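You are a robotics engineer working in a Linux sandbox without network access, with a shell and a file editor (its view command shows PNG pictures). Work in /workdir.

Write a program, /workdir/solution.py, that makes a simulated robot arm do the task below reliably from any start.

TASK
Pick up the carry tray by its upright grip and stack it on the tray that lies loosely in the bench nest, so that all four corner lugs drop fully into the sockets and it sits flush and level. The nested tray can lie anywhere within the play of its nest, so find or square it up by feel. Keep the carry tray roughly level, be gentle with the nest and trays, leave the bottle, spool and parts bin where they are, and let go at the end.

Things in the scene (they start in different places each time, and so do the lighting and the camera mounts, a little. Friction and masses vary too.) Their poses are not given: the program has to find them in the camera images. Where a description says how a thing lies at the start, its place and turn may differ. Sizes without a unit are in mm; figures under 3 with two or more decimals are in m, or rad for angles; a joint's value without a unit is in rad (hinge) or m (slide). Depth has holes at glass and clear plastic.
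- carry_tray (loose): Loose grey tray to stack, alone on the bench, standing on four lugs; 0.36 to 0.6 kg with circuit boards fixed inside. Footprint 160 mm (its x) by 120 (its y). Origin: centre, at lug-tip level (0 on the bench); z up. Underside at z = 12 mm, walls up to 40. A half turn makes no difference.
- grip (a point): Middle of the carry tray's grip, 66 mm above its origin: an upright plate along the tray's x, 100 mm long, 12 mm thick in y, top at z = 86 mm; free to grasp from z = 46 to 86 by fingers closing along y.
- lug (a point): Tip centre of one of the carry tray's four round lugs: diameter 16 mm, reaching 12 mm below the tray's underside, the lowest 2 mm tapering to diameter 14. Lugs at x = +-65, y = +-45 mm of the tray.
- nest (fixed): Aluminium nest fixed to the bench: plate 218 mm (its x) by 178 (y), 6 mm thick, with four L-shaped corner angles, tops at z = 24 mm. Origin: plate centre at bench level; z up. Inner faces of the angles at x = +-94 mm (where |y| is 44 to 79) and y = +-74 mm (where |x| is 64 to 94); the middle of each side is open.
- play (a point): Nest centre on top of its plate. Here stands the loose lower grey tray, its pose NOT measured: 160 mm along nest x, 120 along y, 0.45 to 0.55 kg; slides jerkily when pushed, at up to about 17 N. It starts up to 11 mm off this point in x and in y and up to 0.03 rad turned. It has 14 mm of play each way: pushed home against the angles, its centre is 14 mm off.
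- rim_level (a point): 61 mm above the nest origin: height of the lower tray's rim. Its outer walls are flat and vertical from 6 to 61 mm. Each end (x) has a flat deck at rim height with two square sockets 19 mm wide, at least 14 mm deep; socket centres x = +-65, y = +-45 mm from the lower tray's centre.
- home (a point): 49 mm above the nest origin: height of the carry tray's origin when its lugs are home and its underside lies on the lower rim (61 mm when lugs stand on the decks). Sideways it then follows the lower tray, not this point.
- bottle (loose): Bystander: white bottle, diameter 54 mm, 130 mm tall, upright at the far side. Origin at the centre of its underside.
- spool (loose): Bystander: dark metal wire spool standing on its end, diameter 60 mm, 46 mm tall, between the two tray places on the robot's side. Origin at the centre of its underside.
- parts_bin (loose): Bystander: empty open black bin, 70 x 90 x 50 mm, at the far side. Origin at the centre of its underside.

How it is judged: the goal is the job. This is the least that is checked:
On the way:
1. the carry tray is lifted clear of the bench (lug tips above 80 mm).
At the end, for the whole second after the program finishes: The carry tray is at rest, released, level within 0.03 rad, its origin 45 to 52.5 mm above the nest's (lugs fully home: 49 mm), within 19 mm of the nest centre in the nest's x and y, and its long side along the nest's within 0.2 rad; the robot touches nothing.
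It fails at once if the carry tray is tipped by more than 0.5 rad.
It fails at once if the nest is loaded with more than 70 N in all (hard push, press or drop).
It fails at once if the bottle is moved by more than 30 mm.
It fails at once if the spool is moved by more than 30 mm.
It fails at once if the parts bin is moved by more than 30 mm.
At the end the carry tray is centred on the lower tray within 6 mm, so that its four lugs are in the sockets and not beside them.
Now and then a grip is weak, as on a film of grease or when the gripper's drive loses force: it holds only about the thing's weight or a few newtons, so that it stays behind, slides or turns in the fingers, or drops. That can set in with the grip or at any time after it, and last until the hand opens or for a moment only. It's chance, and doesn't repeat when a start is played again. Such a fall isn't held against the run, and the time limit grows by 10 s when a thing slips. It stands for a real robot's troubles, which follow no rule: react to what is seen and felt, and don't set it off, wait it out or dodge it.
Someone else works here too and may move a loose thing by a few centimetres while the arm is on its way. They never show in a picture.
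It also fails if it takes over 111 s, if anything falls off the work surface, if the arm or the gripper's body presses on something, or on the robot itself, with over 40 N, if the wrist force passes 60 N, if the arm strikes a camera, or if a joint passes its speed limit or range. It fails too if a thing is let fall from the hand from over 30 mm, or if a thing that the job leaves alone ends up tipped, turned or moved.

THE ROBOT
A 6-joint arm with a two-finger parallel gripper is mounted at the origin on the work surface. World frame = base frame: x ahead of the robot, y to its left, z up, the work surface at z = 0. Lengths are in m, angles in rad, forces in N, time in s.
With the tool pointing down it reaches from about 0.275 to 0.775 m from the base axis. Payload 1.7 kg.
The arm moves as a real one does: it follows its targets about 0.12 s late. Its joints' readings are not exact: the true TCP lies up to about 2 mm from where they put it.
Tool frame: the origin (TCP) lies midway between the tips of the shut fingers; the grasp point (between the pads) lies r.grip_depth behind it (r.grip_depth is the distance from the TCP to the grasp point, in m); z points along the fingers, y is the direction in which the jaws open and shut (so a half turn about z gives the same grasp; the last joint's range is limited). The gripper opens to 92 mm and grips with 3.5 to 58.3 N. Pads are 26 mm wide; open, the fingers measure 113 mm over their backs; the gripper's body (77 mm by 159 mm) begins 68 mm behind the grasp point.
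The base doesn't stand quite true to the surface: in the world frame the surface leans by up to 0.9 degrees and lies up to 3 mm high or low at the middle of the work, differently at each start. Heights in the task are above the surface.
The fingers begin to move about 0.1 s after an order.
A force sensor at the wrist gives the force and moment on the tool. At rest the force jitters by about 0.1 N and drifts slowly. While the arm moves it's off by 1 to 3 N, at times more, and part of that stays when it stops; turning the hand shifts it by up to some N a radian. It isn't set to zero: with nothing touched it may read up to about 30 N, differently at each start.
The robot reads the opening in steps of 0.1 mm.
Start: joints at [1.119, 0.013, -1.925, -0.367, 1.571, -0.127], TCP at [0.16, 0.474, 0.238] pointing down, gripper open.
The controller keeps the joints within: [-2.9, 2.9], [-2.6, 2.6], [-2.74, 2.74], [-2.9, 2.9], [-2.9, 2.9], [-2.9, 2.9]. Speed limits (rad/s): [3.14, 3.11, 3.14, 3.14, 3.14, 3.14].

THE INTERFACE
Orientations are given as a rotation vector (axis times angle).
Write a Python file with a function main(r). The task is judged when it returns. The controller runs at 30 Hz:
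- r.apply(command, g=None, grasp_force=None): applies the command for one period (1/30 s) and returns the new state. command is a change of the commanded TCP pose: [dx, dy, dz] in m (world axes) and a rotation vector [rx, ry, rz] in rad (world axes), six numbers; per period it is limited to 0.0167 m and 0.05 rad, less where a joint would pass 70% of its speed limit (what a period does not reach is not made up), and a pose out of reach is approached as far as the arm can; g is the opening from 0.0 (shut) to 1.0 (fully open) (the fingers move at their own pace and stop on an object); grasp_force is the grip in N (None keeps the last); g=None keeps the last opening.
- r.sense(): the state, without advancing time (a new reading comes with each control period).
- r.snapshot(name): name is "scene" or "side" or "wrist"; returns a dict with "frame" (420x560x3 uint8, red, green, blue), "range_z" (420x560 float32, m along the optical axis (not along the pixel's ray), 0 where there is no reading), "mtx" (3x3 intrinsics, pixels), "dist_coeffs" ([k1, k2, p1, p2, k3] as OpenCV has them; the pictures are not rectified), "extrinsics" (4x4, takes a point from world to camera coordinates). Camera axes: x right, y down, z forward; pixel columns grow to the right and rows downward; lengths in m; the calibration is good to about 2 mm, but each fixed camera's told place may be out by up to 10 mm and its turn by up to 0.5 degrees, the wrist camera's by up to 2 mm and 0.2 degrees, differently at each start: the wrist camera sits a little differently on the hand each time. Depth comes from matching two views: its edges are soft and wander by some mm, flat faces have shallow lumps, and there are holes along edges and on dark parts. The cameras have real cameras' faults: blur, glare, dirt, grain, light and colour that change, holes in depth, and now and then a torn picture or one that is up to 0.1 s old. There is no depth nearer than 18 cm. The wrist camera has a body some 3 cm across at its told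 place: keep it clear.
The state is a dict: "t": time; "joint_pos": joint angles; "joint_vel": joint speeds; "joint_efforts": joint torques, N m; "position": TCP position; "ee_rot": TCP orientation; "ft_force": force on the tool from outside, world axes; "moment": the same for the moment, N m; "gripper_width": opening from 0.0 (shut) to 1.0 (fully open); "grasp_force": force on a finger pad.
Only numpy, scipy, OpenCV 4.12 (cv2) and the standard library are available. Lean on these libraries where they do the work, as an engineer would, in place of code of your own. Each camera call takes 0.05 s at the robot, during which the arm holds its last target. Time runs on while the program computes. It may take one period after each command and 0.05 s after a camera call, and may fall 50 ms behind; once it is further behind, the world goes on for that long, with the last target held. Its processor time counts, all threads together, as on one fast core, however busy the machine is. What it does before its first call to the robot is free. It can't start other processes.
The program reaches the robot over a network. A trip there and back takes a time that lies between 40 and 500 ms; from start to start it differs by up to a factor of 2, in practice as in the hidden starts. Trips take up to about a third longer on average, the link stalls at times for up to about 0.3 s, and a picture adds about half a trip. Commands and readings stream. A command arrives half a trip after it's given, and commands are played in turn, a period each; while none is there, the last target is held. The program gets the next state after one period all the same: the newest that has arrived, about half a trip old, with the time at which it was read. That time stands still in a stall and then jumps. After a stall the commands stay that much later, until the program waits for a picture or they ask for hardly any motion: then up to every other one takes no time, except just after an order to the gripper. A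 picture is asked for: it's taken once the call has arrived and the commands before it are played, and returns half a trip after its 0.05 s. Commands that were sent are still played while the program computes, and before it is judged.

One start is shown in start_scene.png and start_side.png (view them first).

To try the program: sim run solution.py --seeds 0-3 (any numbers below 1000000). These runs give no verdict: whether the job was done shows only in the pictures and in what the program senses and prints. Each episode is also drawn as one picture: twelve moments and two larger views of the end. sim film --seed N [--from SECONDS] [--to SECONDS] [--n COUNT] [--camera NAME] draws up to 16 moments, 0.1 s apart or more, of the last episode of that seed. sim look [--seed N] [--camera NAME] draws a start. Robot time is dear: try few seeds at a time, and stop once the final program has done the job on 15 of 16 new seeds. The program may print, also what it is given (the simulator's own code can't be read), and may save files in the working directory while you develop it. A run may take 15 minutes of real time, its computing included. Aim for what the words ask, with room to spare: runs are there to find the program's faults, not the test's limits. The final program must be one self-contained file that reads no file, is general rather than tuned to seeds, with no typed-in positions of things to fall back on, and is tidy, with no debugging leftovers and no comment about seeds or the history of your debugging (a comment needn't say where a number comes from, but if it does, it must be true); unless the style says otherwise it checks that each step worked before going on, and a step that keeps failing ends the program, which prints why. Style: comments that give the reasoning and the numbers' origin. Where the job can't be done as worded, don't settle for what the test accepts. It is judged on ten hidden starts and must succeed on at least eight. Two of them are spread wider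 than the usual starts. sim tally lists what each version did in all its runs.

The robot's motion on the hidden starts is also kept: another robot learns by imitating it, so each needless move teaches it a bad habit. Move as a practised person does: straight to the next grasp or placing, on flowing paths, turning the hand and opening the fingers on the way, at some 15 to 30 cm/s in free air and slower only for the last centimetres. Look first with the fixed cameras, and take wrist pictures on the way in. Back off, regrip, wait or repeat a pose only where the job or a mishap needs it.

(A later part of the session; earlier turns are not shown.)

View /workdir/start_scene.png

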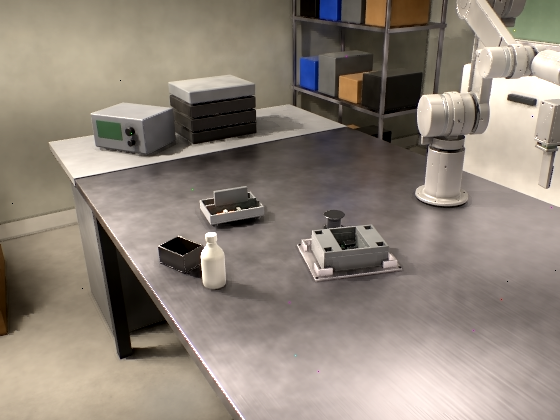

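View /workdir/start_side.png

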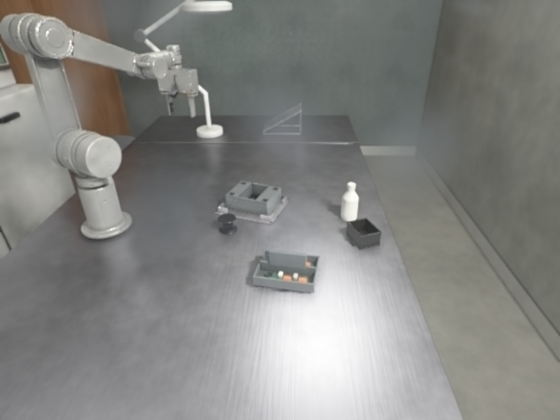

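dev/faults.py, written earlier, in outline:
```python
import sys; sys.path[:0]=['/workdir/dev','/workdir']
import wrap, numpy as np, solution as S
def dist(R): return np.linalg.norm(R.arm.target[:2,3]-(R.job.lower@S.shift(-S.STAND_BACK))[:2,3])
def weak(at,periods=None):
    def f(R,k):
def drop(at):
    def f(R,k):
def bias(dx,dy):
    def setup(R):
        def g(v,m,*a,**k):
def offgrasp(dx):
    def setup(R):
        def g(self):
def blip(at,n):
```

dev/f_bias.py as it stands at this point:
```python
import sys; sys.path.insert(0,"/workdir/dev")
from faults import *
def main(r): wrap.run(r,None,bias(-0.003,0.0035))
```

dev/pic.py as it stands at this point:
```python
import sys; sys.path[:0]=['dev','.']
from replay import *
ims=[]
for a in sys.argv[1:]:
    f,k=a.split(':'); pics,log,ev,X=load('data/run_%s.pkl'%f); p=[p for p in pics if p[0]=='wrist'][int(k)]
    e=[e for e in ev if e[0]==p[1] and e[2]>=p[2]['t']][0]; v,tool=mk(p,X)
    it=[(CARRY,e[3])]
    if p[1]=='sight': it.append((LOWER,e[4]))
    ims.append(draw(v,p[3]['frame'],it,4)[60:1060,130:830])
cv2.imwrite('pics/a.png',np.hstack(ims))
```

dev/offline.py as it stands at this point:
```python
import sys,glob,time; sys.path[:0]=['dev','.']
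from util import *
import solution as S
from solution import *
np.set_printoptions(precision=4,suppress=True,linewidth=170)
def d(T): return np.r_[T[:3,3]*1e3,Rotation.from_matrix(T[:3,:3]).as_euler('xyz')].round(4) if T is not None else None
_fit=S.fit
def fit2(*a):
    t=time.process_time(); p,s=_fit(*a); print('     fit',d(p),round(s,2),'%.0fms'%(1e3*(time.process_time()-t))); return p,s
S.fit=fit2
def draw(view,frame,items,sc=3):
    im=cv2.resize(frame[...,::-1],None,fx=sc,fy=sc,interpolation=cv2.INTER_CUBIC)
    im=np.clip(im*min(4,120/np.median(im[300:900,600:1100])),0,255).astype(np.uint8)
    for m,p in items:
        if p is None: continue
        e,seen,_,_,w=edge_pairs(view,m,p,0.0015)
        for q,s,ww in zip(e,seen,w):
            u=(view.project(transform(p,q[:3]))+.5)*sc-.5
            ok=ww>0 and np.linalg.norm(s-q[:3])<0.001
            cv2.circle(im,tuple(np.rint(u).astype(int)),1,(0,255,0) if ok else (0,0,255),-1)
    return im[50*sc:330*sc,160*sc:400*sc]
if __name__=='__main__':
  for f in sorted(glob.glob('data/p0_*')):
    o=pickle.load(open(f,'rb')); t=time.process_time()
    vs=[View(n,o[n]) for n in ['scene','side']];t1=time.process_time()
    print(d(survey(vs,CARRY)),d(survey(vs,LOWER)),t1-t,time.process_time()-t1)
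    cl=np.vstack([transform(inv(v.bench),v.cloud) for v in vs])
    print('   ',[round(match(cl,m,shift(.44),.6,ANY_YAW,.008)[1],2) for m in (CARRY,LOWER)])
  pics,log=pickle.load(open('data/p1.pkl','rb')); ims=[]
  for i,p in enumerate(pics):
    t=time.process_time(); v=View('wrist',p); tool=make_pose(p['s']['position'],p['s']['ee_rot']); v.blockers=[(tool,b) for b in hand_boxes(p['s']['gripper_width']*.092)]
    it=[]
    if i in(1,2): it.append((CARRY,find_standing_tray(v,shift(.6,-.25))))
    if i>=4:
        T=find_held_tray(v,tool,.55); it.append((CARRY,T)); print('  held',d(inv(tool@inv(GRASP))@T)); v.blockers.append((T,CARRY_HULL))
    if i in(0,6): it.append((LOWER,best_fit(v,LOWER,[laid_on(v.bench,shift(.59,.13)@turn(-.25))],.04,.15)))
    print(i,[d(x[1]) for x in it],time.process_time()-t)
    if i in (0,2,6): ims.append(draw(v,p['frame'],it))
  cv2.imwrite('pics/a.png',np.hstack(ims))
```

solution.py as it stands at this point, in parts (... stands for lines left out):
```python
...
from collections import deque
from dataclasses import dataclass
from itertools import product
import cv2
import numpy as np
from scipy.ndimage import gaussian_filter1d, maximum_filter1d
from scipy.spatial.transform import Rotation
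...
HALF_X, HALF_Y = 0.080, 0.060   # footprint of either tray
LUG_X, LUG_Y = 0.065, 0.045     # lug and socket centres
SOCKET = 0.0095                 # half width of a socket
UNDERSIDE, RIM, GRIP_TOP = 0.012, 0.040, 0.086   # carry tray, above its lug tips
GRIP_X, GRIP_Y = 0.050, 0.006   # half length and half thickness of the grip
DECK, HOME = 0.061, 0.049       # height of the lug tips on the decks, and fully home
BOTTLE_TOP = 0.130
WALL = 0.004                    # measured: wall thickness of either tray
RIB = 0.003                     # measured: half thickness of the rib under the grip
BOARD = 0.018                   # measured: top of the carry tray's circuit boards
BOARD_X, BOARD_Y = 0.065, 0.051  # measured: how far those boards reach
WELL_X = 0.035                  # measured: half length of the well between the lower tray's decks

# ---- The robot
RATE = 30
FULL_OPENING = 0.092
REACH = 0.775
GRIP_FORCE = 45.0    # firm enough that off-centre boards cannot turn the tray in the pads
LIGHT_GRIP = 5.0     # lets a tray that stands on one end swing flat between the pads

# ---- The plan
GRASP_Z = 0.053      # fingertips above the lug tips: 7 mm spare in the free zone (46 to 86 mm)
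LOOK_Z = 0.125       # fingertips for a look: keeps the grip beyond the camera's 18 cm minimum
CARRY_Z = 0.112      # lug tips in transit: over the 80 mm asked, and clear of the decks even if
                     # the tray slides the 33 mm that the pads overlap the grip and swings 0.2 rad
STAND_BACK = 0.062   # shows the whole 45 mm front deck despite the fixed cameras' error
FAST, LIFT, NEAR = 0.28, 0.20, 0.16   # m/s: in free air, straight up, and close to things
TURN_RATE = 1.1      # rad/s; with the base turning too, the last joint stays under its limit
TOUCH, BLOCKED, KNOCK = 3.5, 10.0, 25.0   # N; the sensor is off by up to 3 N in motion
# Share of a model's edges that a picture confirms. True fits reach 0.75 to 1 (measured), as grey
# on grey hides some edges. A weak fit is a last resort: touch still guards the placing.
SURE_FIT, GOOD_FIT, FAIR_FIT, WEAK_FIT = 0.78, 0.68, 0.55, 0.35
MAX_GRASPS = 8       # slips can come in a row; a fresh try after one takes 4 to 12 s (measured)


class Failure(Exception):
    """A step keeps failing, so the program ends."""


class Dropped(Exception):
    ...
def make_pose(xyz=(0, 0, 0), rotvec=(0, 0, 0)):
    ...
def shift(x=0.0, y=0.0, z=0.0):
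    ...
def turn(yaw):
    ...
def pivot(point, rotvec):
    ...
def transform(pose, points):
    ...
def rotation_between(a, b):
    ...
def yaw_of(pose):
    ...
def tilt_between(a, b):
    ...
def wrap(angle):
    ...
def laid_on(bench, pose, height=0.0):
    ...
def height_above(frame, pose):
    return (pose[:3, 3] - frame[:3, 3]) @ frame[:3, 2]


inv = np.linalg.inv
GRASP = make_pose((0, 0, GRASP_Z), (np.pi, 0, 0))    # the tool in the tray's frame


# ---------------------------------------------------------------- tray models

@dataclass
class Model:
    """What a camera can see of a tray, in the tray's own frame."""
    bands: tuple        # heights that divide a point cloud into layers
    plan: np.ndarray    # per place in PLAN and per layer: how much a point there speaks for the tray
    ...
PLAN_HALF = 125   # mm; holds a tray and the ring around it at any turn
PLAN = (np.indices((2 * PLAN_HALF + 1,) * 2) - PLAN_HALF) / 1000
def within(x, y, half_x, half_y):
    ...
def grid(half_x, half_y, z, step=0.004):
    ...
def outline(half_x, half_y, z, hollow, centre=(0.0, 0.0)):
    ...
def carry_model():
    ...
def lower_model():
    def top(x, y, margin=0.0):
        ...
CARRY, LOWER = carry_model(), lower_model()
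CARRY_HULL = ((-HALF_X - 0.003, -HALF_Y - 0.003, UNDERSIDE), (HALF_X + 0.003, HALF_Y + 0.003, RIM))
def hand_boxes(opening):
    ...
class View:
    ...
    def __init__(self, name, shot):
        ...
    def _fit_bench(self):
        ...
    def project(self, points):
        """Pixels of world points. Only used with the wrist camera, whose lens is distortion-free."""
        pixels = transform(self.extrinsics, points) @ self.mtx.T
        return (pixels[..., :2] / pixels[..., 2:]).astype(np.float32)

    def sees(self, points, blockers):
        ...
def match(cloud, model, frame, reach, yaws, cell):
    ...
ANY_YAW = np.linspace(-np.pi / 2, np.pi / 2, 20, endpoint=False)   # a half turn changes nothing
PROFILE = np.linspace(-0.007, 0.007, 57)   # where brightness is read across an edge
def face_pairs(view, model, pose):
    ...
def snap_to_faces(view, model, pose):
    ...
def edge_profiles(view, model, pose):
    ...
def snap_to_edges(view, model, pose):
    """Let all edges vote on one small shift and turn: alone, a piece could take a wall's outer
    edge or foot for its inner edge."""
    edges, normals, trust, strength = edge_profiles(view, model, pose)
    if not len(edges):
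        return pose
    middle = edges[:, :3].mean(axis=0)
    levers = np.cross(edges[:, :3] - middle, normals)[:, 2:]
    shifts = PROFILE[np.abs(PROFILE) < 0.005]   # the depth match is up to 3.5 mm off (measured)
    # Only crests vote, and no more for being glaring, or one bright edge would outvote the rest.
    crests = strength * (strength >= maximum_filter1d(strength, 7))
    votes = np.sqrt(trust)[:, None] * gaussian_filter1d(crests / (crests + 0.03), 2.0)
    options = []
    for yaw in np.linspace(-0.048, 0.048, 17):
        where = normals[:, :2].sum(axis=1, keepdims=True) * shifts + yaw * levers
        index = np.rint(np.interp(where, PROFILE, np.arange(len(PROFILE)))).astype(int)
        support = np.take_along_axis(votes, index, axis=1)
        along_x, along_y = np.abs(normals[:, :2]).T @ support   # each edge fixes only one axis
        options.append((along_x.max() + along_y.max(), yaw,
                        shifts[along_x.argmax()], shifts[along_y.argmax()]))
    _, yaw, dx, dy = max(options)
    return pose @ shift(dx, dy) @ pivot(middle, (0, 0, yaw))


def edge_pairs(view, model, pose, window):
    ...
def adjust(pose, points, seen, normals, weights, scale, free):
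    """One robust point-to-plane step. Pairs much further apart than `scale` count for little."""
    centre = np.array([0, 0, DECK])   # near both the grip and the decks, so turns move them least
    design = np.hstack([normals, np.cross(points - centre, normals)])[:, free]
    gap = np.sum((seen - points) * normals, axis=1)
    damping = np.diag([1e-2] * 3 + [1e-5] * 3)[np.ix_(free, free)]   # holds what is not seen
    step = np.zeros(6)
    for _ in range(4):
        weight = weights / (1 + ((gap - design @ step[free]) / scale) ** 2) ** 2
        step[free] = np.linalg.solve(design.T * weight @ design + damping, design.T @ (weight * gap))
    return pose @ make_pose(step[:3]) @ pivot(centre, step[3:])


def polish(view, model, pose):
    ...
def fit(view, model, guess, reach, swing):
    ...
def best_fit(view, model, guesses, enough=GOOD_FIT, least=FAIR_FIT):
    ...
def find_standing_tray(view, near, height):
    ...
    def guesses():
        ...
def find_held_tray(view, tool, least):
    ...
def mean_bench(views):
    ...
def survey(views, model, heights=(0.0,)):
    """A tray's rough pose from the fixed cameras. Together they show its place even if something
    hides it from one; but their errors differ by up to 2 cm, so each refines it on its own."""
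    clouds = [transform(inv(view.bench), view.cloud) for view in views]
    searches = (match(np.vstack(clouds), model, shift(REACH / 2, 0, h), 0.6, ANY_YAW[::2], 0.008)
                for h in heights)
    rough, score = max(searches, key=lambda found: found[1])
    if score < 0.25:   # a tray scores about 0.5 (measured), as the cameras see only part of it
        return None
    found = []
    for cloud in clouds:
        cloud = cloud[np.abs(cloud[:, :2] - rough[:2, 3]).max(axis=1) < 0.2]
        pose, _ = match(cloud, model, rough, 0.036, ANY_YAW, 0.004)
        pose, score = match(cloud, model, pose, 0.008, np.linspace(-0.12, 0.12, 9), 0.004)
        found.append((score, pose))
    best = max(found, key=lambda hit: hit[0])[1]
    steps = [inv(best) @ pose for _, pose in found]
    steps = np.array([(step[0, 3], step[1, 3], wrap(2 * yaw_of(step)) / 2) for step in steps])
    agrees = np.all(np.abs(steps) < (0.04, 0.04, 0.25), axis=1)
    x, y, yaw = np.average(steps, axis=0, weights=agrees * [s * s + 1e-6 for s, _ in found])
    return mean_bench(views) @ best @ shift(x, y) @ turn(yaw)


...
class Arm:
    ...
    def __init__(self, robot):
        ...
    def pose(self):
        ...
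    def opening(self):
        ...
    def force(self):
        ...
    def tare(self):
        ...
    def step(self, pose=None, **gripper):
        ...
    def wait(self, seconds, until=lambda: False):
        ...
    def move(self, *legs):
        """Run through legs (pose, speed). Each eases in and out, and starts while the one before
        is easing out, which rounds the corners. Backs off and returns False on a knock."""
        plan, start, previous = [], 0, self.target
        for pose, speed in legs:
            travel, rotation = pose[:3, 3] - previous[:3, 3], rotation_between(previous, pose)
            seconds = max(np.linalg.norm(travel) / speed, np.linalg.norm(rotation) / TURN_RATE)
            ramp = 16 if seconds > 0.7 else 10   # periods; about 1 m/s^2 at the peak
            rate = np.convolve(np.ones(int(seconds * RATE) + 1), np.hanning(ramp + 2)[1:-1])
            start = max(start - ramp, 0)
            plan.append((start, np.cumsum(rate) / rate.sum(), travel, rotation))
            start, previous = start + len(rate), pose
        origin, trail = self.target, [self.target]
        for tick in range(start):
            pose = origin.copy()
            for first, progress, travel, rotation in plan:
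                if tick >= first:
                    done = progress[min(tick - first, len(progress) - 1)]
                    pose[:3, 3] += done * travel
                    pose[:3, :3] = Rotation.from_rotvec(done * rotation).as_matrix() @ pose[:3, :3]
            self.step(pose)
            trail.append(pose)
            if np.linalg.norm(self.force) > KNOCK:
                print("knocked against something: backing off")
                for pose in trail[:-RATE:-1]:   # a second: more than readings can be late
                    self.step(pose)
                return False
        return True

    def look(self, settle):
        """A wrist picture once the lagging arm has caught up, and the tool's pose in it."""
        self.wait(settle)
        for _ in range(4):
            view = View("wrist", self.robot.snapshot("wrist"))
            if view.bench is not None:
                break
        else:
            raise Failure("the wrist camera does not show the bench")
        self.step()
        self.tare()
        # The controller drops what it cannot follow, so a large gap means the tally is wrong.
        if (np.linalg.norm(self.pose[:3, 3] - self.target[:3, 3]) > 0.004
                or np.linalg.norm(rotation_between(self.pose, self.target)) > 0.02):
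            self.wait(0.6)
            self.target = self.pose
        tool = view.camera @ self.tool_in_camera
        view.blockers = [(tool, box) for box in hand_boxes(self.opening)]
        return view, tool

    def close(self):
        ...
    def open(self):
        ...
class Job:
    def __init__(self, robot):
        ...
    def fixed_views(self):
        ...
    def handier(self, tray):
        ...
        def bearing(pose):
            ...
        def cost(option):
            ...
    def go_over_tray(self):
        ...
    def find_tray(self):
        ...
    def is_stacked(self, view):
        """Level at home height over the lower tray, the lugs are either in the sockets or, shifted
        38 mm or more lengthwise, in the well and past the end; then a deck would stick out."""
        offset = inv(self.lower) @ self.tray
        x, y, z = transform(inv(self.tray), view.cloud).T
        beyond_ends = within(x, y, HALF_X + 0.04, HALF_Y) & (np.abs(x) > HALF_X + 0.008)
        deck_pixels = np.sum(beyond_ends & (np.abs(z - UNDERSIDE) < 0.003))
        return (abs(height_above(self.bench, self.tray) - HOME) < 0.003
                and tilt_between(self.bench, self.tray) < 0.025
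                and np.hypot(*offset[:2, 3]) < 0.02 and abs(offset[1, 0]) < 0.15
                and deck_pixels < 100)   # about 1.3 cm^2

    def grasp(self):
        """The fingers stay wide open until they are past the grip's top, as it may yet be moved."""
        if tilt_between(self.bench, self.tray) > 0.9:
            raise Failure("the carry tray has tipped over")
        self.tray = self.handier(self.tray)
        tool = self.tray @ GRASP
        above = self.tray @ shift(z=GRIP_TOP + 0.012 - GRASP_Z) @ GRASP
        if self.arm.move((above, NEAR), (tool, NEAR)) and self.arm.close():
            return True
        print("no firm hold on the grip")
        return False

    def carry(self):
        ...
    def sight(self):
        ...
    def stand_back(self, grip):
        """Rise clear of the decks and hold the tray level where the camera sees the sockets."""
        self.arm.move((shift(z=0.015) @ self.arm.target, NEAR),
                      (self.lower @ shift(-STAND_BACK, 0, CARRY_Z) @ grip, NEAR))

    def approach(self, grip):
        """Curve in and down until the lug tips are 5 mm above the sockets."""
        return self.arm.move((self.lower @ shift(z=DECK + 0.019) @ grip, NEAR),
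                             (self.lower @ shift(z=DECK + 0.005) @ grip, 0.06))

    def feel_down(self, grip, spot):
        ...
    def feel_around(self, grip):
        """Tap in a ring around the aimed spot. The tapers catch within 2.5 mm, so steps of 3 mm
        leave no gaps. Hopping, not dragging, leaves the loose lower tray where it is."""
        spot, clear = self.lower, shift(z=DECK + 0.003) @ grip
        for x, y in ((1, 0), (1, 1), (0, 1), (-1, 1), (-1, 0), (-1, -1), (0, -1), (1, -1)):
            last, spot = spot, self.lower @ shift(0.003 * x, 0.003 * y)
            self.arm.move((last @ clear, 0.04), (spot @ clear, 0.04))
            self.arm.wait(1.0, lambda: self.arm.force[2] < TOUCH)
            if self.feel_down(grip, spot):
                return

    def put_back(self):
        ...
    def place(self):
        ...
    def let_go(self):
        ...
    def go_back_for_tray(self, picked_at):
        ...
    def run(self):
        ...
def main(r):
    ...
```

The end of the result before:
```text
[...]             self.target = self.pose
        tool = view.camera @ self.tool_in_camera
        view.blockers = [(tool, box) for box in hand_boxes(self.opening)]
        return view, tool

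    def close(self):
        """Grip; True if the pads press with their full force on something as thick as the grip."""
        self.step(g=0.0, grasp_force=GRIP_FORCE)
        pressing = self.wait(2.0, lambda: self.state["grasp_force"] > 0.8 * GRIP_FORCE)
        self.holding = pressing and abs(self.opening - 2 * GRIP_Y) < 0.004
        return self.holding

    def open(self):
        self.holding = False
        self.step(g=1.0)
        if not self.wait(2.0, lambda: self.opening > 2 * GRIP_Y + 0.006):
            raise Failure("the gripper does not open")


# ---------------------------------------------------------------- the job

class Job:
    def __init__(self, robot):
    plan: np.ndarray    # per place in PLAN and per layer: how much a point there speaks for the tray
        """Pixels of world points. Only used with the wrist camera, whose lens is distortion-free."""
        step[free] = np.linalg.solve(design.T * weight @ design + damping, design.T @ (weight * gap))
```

```bash
cd /workdir; python3 - <<'E'
s=open('solution.py').read()
def rep(a,b):
    global s
    assert s.count(a)==1,a
    s=s.replace(a,b)
rep("        plan, start, previous = [], 0, self.target\n","        plan, start, previous, last_ramp = [], 0, self.target, 0\n")
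rep("            start = max(start - ramp, 0)\n","            start -= min(ramp, last_ramp)\n")
rep("start, previous = start + len(rate), pose","start, previous, last_ramp = start + len(rate), pose, ramp")
rep("self.arm.move((shift(z=0.015) @ self.arm.target, NEAR),","self.arm.move((shift(z=0.025) @ self.arm.target, SLOW),")
rep("@ grip, 0.06))","@ grip, SLOW))")
rep("(last @ clear, 0.04), (spot @ clear, 0.04)","(last @ clear, SLOW / 2), (spot @ clear, SLOW / 2)")
rep("FAST, LIFT, NEAR = 0.28, 0.20, 0.16   # m/s: in free air, straight up, and close to things",
    "FAST, LIFT = 0.28, 0.20   # m/s: in free air, and straight up\nNEAR, SLOW = 0.16, 0.06   # m/s: close to things, and for the last centimetres")
rep("# per place in PLAN and per layer: how much a point there speaks for the tray","# per place in PLAN and layer: how much a point there speaks for the tray")
rep('"""Pixels of world points. Only used with the wrist camera, whose lens is distortion-free."""','"""Pixels of world points. Only for the wrist camera, which reports no lens distortion."""')
rep('''        weight = weights / (1 + ((gap - design @ step[free]) / scale) ** 2) ** 2
        step[free] = np.linalg.solve(design.T * weight @ design + damping, design.T @ (weight * gap))''',
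'''        weighted = design.T * weights / (1 + ((gap - design @ step[free]) / scale) ** 2) ** 2
        step[free] = np.linalg.solve(weighted @ design + damping, weighted @ gap)''')
rep("# The controller drops what it cannot follow, so a large gap means the tally is wrong.","# The controller drops what it cannot follow, so a large gap means our target is wrong.")
rep('''        """The fingers stay wide open until they are past the grip's top, as it may yet be moved."""''',
    '''        """Come down around the grip with the fingers wide open, in case it is moved once more."""''')
rep("# firm enough that off-centre boards cannot turn the tray in the pads","# firm, so that the tray neither slides nor turns in the pads")
open('solution.py','w').write(s)
E
cat > dev/f_crowd.py <<'E'
import sys; sys.path.insert(0,"/workdir/dev")
from faults import *
def setup(R):
    c=S.Job.carry
    def carry(self):
        self.tall=np.tile((self.tray[:2,3]+self.lower[:2,3])/2,(50,1)); c(self); print('top',max(l[4][2,3] for l in R.log if l[0]=='carry'))
    S.Job.carry=carry
    bias(0.002,0.0)(R)
def main(r): wrap.run(r,None,setup)
E
sim run dev/f_crowd.py --seeds 14; sim run solution.py --seeds 100-103
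```

```text
seed 14: ran (15.77 s, 0.53 s of it while the program computed)
  peaks (forces smoothed over 0.04 s; joint_speed as a share of its limit): {'wrist_N': 6.96, 'joint_speed': 0.3}
  printed:
      4.7 find_tray tray [  669.04   114.2      1.07    -0.28   -10.29 -1093.8 ] vs prior [  2.09   0.43 -24.19] h 0.3 tilt 0.003 rel lower [  127.07   364.18 -1369.1 ]
    top 0.20771108549552092
     10.1 sight held [-0.29 -1.26 -0.02  0.25  3.37  0.47] lower vs prior [  3.17  -1.13   8.59 -12.1 ]
     12.7 feel_down True pose [ 0.71 -0.17 49.5  -1.5  -2.5   0.1 ] maxF [2.3  1.03 6.25]
     14.3 find_tray tray [ 649.32 -270.78   51.99   -5.36   -4.39  262.27] vs prior [ 0.27 -1.33 -0.5 ] h 49.1 tilt 0.002 rel lower [ 0.56 -0.07 -0.98]
    stacked: the carry tray sits level at home height
    /workdir/data/run_3111131795.pkl
seed 14 drawn, picture: /workdir/pics/film_26_14.png
1 run
seed 100: ran (16.25 s, 0.43 s of it while the program computed)
  peaks (forces smoothed over 0.04 s; joint_speed as a share of its limit): {'wrist_N': 6.77, 'joint_speed': 0.3}
  printed:
    stacked: the carry tray sits level at home height
seed 101: ran (14.42 s, 0.38 s of it while the program computed)
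  peaks (forces smoothed over 0.04 s; joint_speed as a share of its limit): {'wrist_N': 6.96, 'joint_speed': 0.23}
  printed:
    stacked: the carry tray sits level at home height
seed 102: ran (16.68 s, 0.48 s of it while the program computed)
  peaks (forces smoothed over 0.04 s; joint_speed as a share of its limit): {'wrist_N': 7.31, 'joint_speed': 0.22}; upsets: ['carry_tray was moved 26 mm at 3.3 s']
  printed:
    the tray slipped out of the fingers
    stacked: the carry tray sits level at home height
seed 103: ran (14.49 s, 0.4 s of it while the program computed)
  peaks (forces smoothed over 0.04 s; joint_speed as a share of its limit): {'wrist_N': 6.19, 'joint_speed': 0.25}; upsets: ['carry_tray was moved 18 mm at 2.9 s']
  printed:
    stacked: the carry tray sits level at home height
seed 100 drawn, picture: /workdir/pics/film_30_100.png
seed 101 drawn, picture: /workdir/pics/film_30_101.png
seed 102 drawn, picture: /workdir/pics/film_30_102.png
seed 103 drawn, picture: /workdir/pics/film_30_103.png
4 run
```

```bash
cd /workdir; for s in 104-107 108-111 112-115; do sim run solution.py --seeds $s | grep -v -e printed -e drawn; done; ls pics | grep '_1[01][0-9].png'
python3 - <<'E'
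import cv2,glob,numpy as np
ims=[]
for s in range(100,116):
    f=glob.glob('pics/film_*_%d.png'%s)
    if not f: continue
    im=cv2.imread(f[-1]); a=im[790:990,210:410]; b=cv2.resize(im[790:1030,780:1080],(300,200))
    ims.append(cv2.putText(np.hstack([a,b]),str(s),(3,15),0,.6,(0,255,255),2))
while len(ims)%4: ims.append(ims[0]*0)
cv2.imwrite('pics/a.png',np.vstack([np.hstack(ims[i:i+4]) for i in range(0,len(ims),4)]))
E
```

View /workdir/pics/a.png

```text
seed 104: ran (15.67 s, 0.55 s of it while the program computed)
  peaks (forces smoothed over 0.04 s; joint_speed as a share of its limit): {'wrist_N': 5.94, 'joint_speed': 0.23}
    stacked: the carry tray sits level at home height
seed 105: ran (15.3 s, 0.48 s of it while the program computed)
  peaks (forces smoothed over 0.04 s; joint_speed as a share of its limit): {'wrist_N': 5.3, 'joint_speed': 0.32}; upsets: ['carry_tray was moved 29 mm at 3.7 s']
    stacked: the carry tray sits level at home height
seed 106: ran (13.68 s, 0.47 s of it while the program computed)
  peaks (forces smoothed over 0.04 s; joint_speed as a share of its limit): {'wrist_N': 8.11, 'joint_speed': 0.21}
    stacked: the carry tray sits level at home height
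seed 107: ran (14.51 s, 0.44 s of it while the program computed)
  peaks (forces smoothed over 0.04 s; joint_speed as a share of its limit): {'wrist_N': 6.84, 'joint_speed': 0.41}
    stacked: the carry tray sits level at home height
4 run
seed 108: ran (15.37 s, 0.41 s of it while the program computed)
  peaks (forces smoothed over 0.04 s; joint_speed as a share of its limit): {'wrist_N': 6.71, 'joint_speed': 0.27}; upsets: ['carry_tray was moved 27 mm at 3.8 s']
    stacked: the carry tray sits level at home height
seed 109: ran (13.61 s, 0.44 s of it while the program computed)
  peaks (forces smoothed over 0.04 s; joint_speed as a share of its limit): {'wrist_N': 5.24, 'joint_speed': 0.27}
    stacked: the carry tray sits level at home height
seed 110: ran (13.37 s, 0.39 s of it while the program computed)
  peaks (forces smoothed over 0.04 s; joint_speed as a share of its limit): {'wrist_N': 7.32, 'joint_speed': 0.46}
    stacked: the carry tray sits level at home height
seed 111: ran (15.6 s, 0.43 s of it while the program computed)
  peaks (forces smoothed over 0.04 s; joint_speed as a share of its limit): {'wrist_N': 7.03, 'joint_speed': 0.4}
    stacked: the carry tray sits level at home height
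4 run
seed 112: ran (15.32 s, 0.43 s of it while the program computed)
  peaks (forces smoothed over 0.04 s; joint_speed as a share of its limit): {'wrist_N': 7.9, 'joint_speed': 0.24}
    stacked: the carry tray sits level at home height
seed 113: ran (15.05 s, 0.43 s of it while the program computed)
  peaks (forces smoothed over 0.04 s; joint_speed as a share of its limit): {'wrist_N': 6.9, 'joint_speed': 0.48}
    stacked: the carry tray sits level at home height
seed 114: ran (14.37 s, 0.46 s of it while the program computed)
  peaks (forces smoothed over 0.04 s; joint_speed as a share of its limit): {'wrist_N': 7.43, 'joint_speed': 0.3}
    stacked: the carry tray sits level at home height
seed 115: ran (15.42 s, 0.42 s of it while the program computed)
  peaks (forces smoothed over 0.04 s; joint_speed as a share of its limit): {'wrist_N': 6.24, 'joint_speed': 0.19}
    stacked: the carry tray sits level at home height
4 run
film_30_100.png
film_30_101.png
film_30_102.png
film_30_103.png
film_34_104.png
film_34_105.png
film_34_106.png
film_34_107.png
film_38_108.png
film_38_109.png
film_38_110.png
film_38_111.png
film_42_112.png
film_42_113.png
film_42_114.png
film_42_115.png
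```

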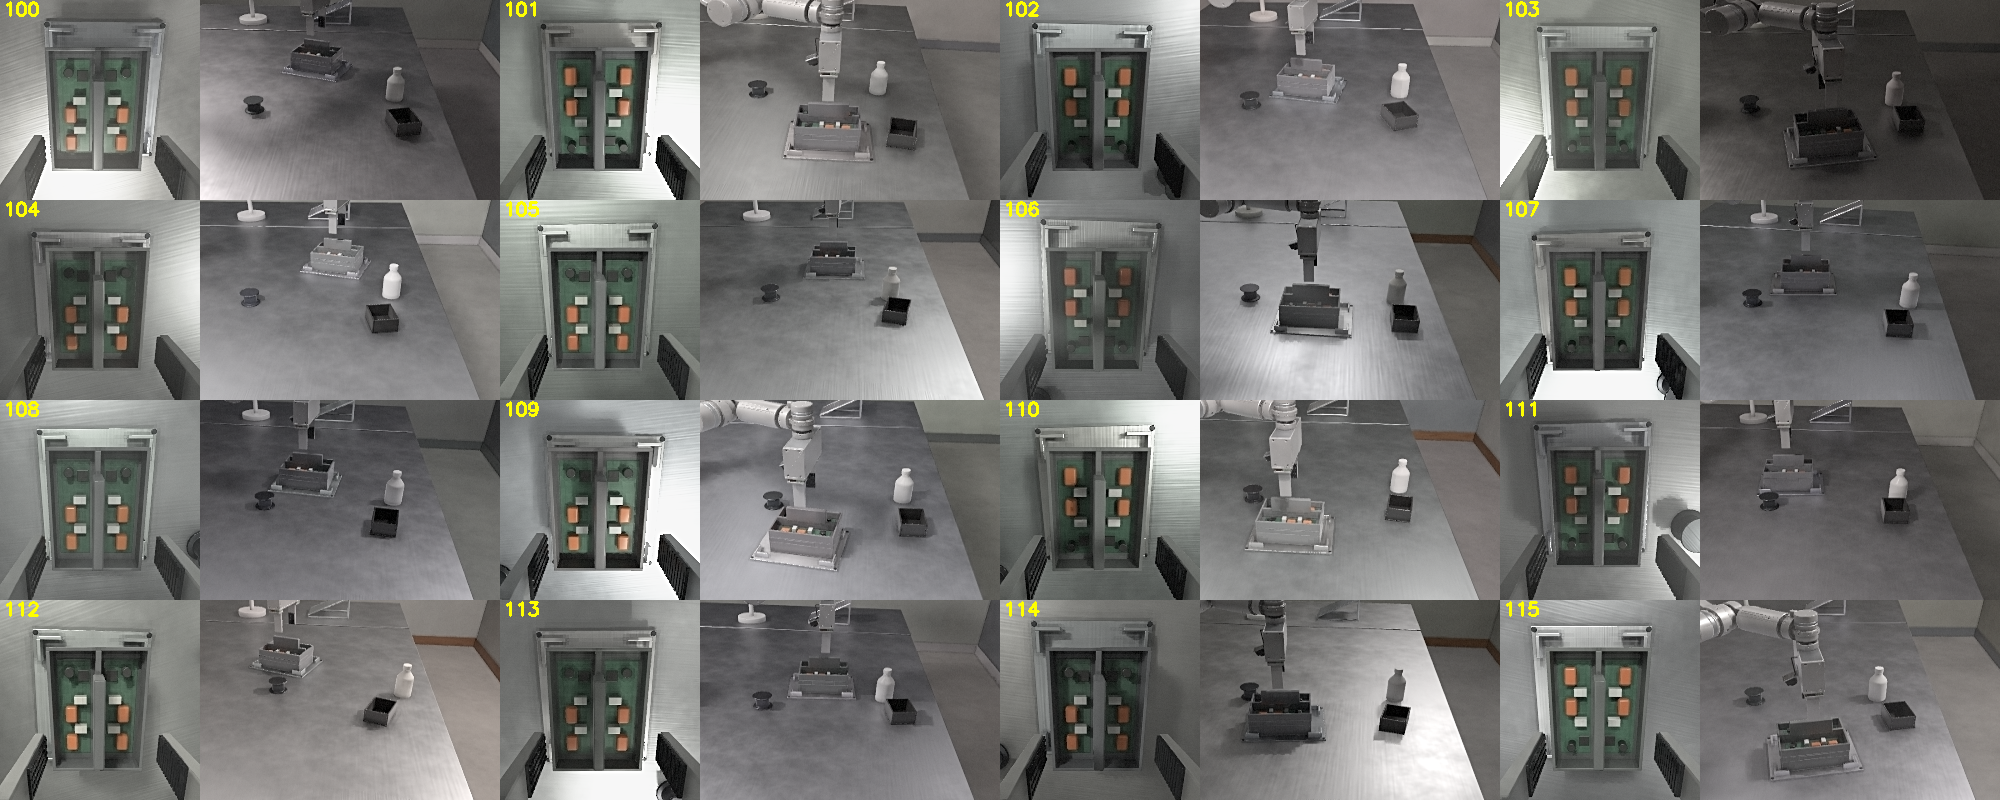

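```bash
cd /workdir; cp solution.py /tmp/tested.py; python3 - <<'E'
import ast
s=open('solution.py').read()
for a,b in (("a fresh try after one takes 4 to 12 s (measured)","a fresh try after one costs 3 to 14 s (measured)"),
            ("# about 1.3 cm^2","# about 2 cm^2 from this height"),
            ("# a tray scores about 0.5 (measured), as the cameras see only part of it","# a tray scores 0.5 to 0.7 (measured), as the cameras see only part of it"),
            ("# the depth match is up to 3.5 mm off (measured)","# the depth match can be 4 mm off (measured)")):
    assert s.count(a)==1,a; s=s.replace(a,b)
open('solution.py','w').write(s)
print('code identical:',ast.dump(ast.parse(s))==ast.dump(ast.parse(open('/tmp/tested.py').read())))
E
grep -n -i -E 'seed|debug|open\(.+["/]|pickle' solution.py; awk 'length>100' solution.py; python3 -c "import solution"; sim tally | tail -25
```

```text
code identical: True
versions 1-3: 8 runs
version 4, dev/wrap.py: 7 runs, on seeds 0-6; peak wrist force 7 N, highest fall 0 mm, largest shift of a thing to be left alone 0 mm
version 5, dev/f_weak.py: 1 runs, on seeds 7; peak wrist force 7 N, highest fall 0 mm, largest shift of a thing to be left alone 0 mm
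version 6, dev/f_bias.py: 1 runs, on seeds 9; peak wrist force 9 N, highest fall 0 mm, largest shift of a thing to be left alone 1 mm
version 7, dev/f_drop.py: 1 runs, on seeds 8; peak wrist force 7 N, highest fall 26 mm, largest shift of a thing to be left alone 2 mm
version 8, dev/f_sw1.py: 1 runs, on seeds 10; peak wrist force 6 N, highest fall 0 mm, largest shift of a thing to be left alone 0 mm
version 9, dev/f_sw2.py: 1 runs, on seeds 11; peak wrist force 25 N, highest fall 0 mm, largest shift of a thing to be left alone 20 mm
version 10, dev/f_sw1.py: 2 runs, on seeds 12; peak wrist force 8 N, highest fall 0 mm, largest shift of a thing to be left alone 0 mm
version 11, dev/f_sw2.py: 1 runs, on seeds 11; peak wrist force 46 N, highest fall 0 mm, largest shift of a thing to be left alone 20 mm
version 12, dev/f_sw3.py: 1 runs, on seeds 11; peak wrist force 6 N, highest fall 0 mm, largest shift of a thing to be left alone 0 mm
version 13, dev/f_sw2.py: 1 runs, on seeds 13; peak wrist force 7 N, highest fall 0 mm, largest shift of a thing to be left alone 0 mm
version 14, dev/f_crowd.py: 1 runs, on seeds 14; peak wrist force 7 N, highest fall 0 mm, largest shift of a thing to be left alone 1 mm
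version 15, solution.py: 16 runs, on seeds 100-115; peak wrist force 8 N, highest fall 0 mm, largest shift of a thing to be left alone 0 mm
The program as it stands hasn't run.
```

```bash
cd /workdir; sim run solution.py --seeds 116; sim tally | tail -2; cp pics/film_*_116.png pics/last.png
```

View /workdir/pics/last.png

```text
seed 116: ran (16.32 s, 0.38 s of it while the program computed)
  peaks (forces smoothed over 0.04 s; joint_speed as a share of its limit): {'wrist_N': 7.13, 'joint_speed': 0.41}
  printed:
    stacked: the carry tray sits level at home height
seed 116 drawn, picture: /workdir/pics/film_43_116.png
1 run
version 15, solution.py: 16 runs, on seeds 100-115; peak wrist force 8 N, highest fall 0 mm, largest shift of a thing to be left alone 0 mm
version 16, solution.py as it stands: 1 runs, on seeds 116; peak wrist force 7 N, highest fall 0 mm, largest shift of a thing to be left alone 0 mm
```

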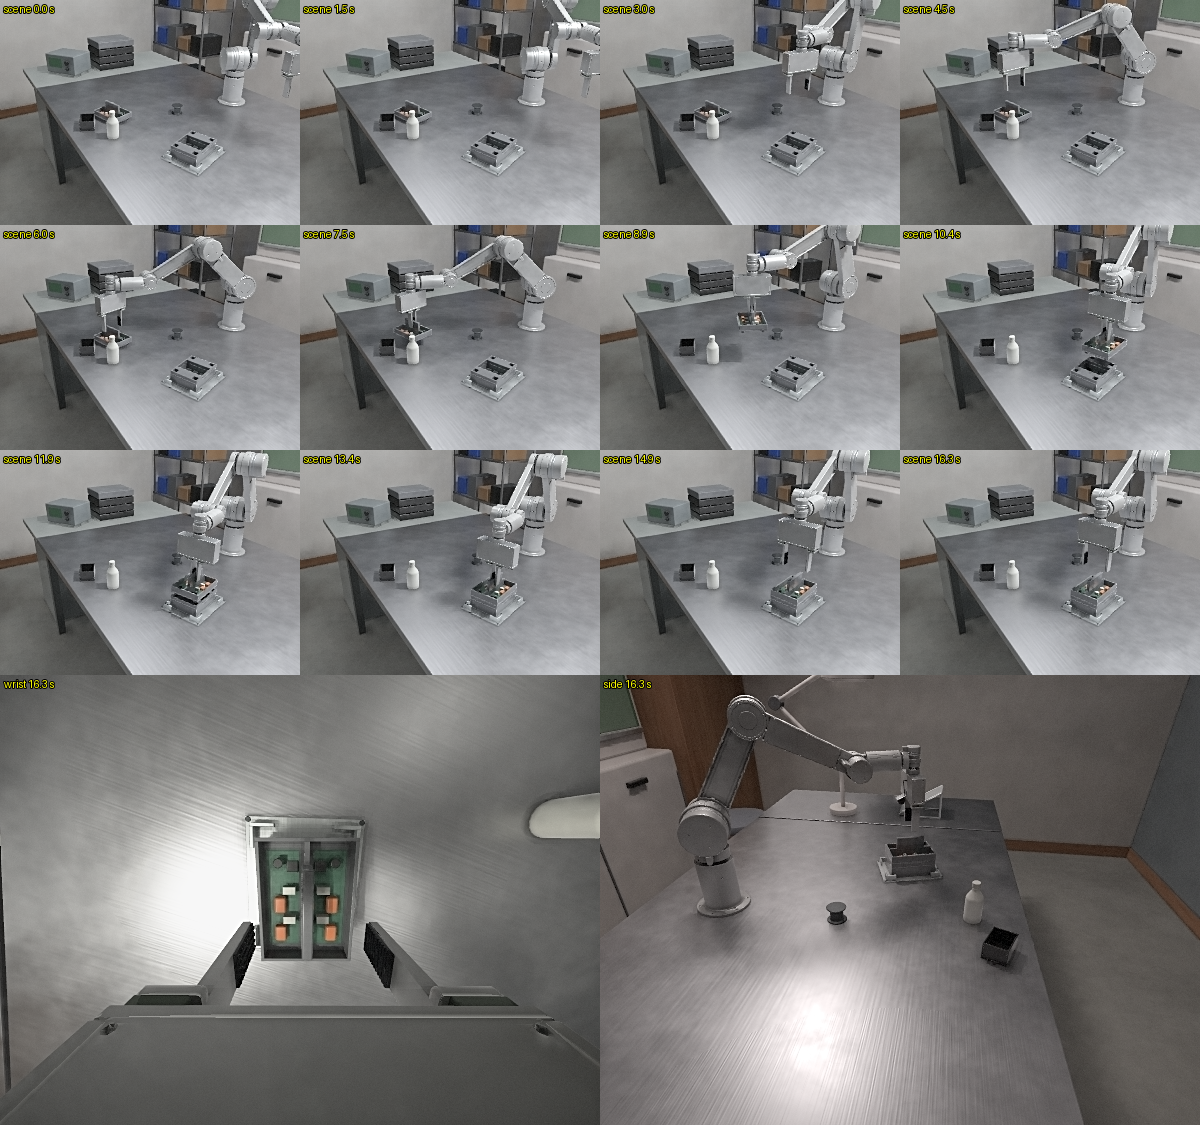

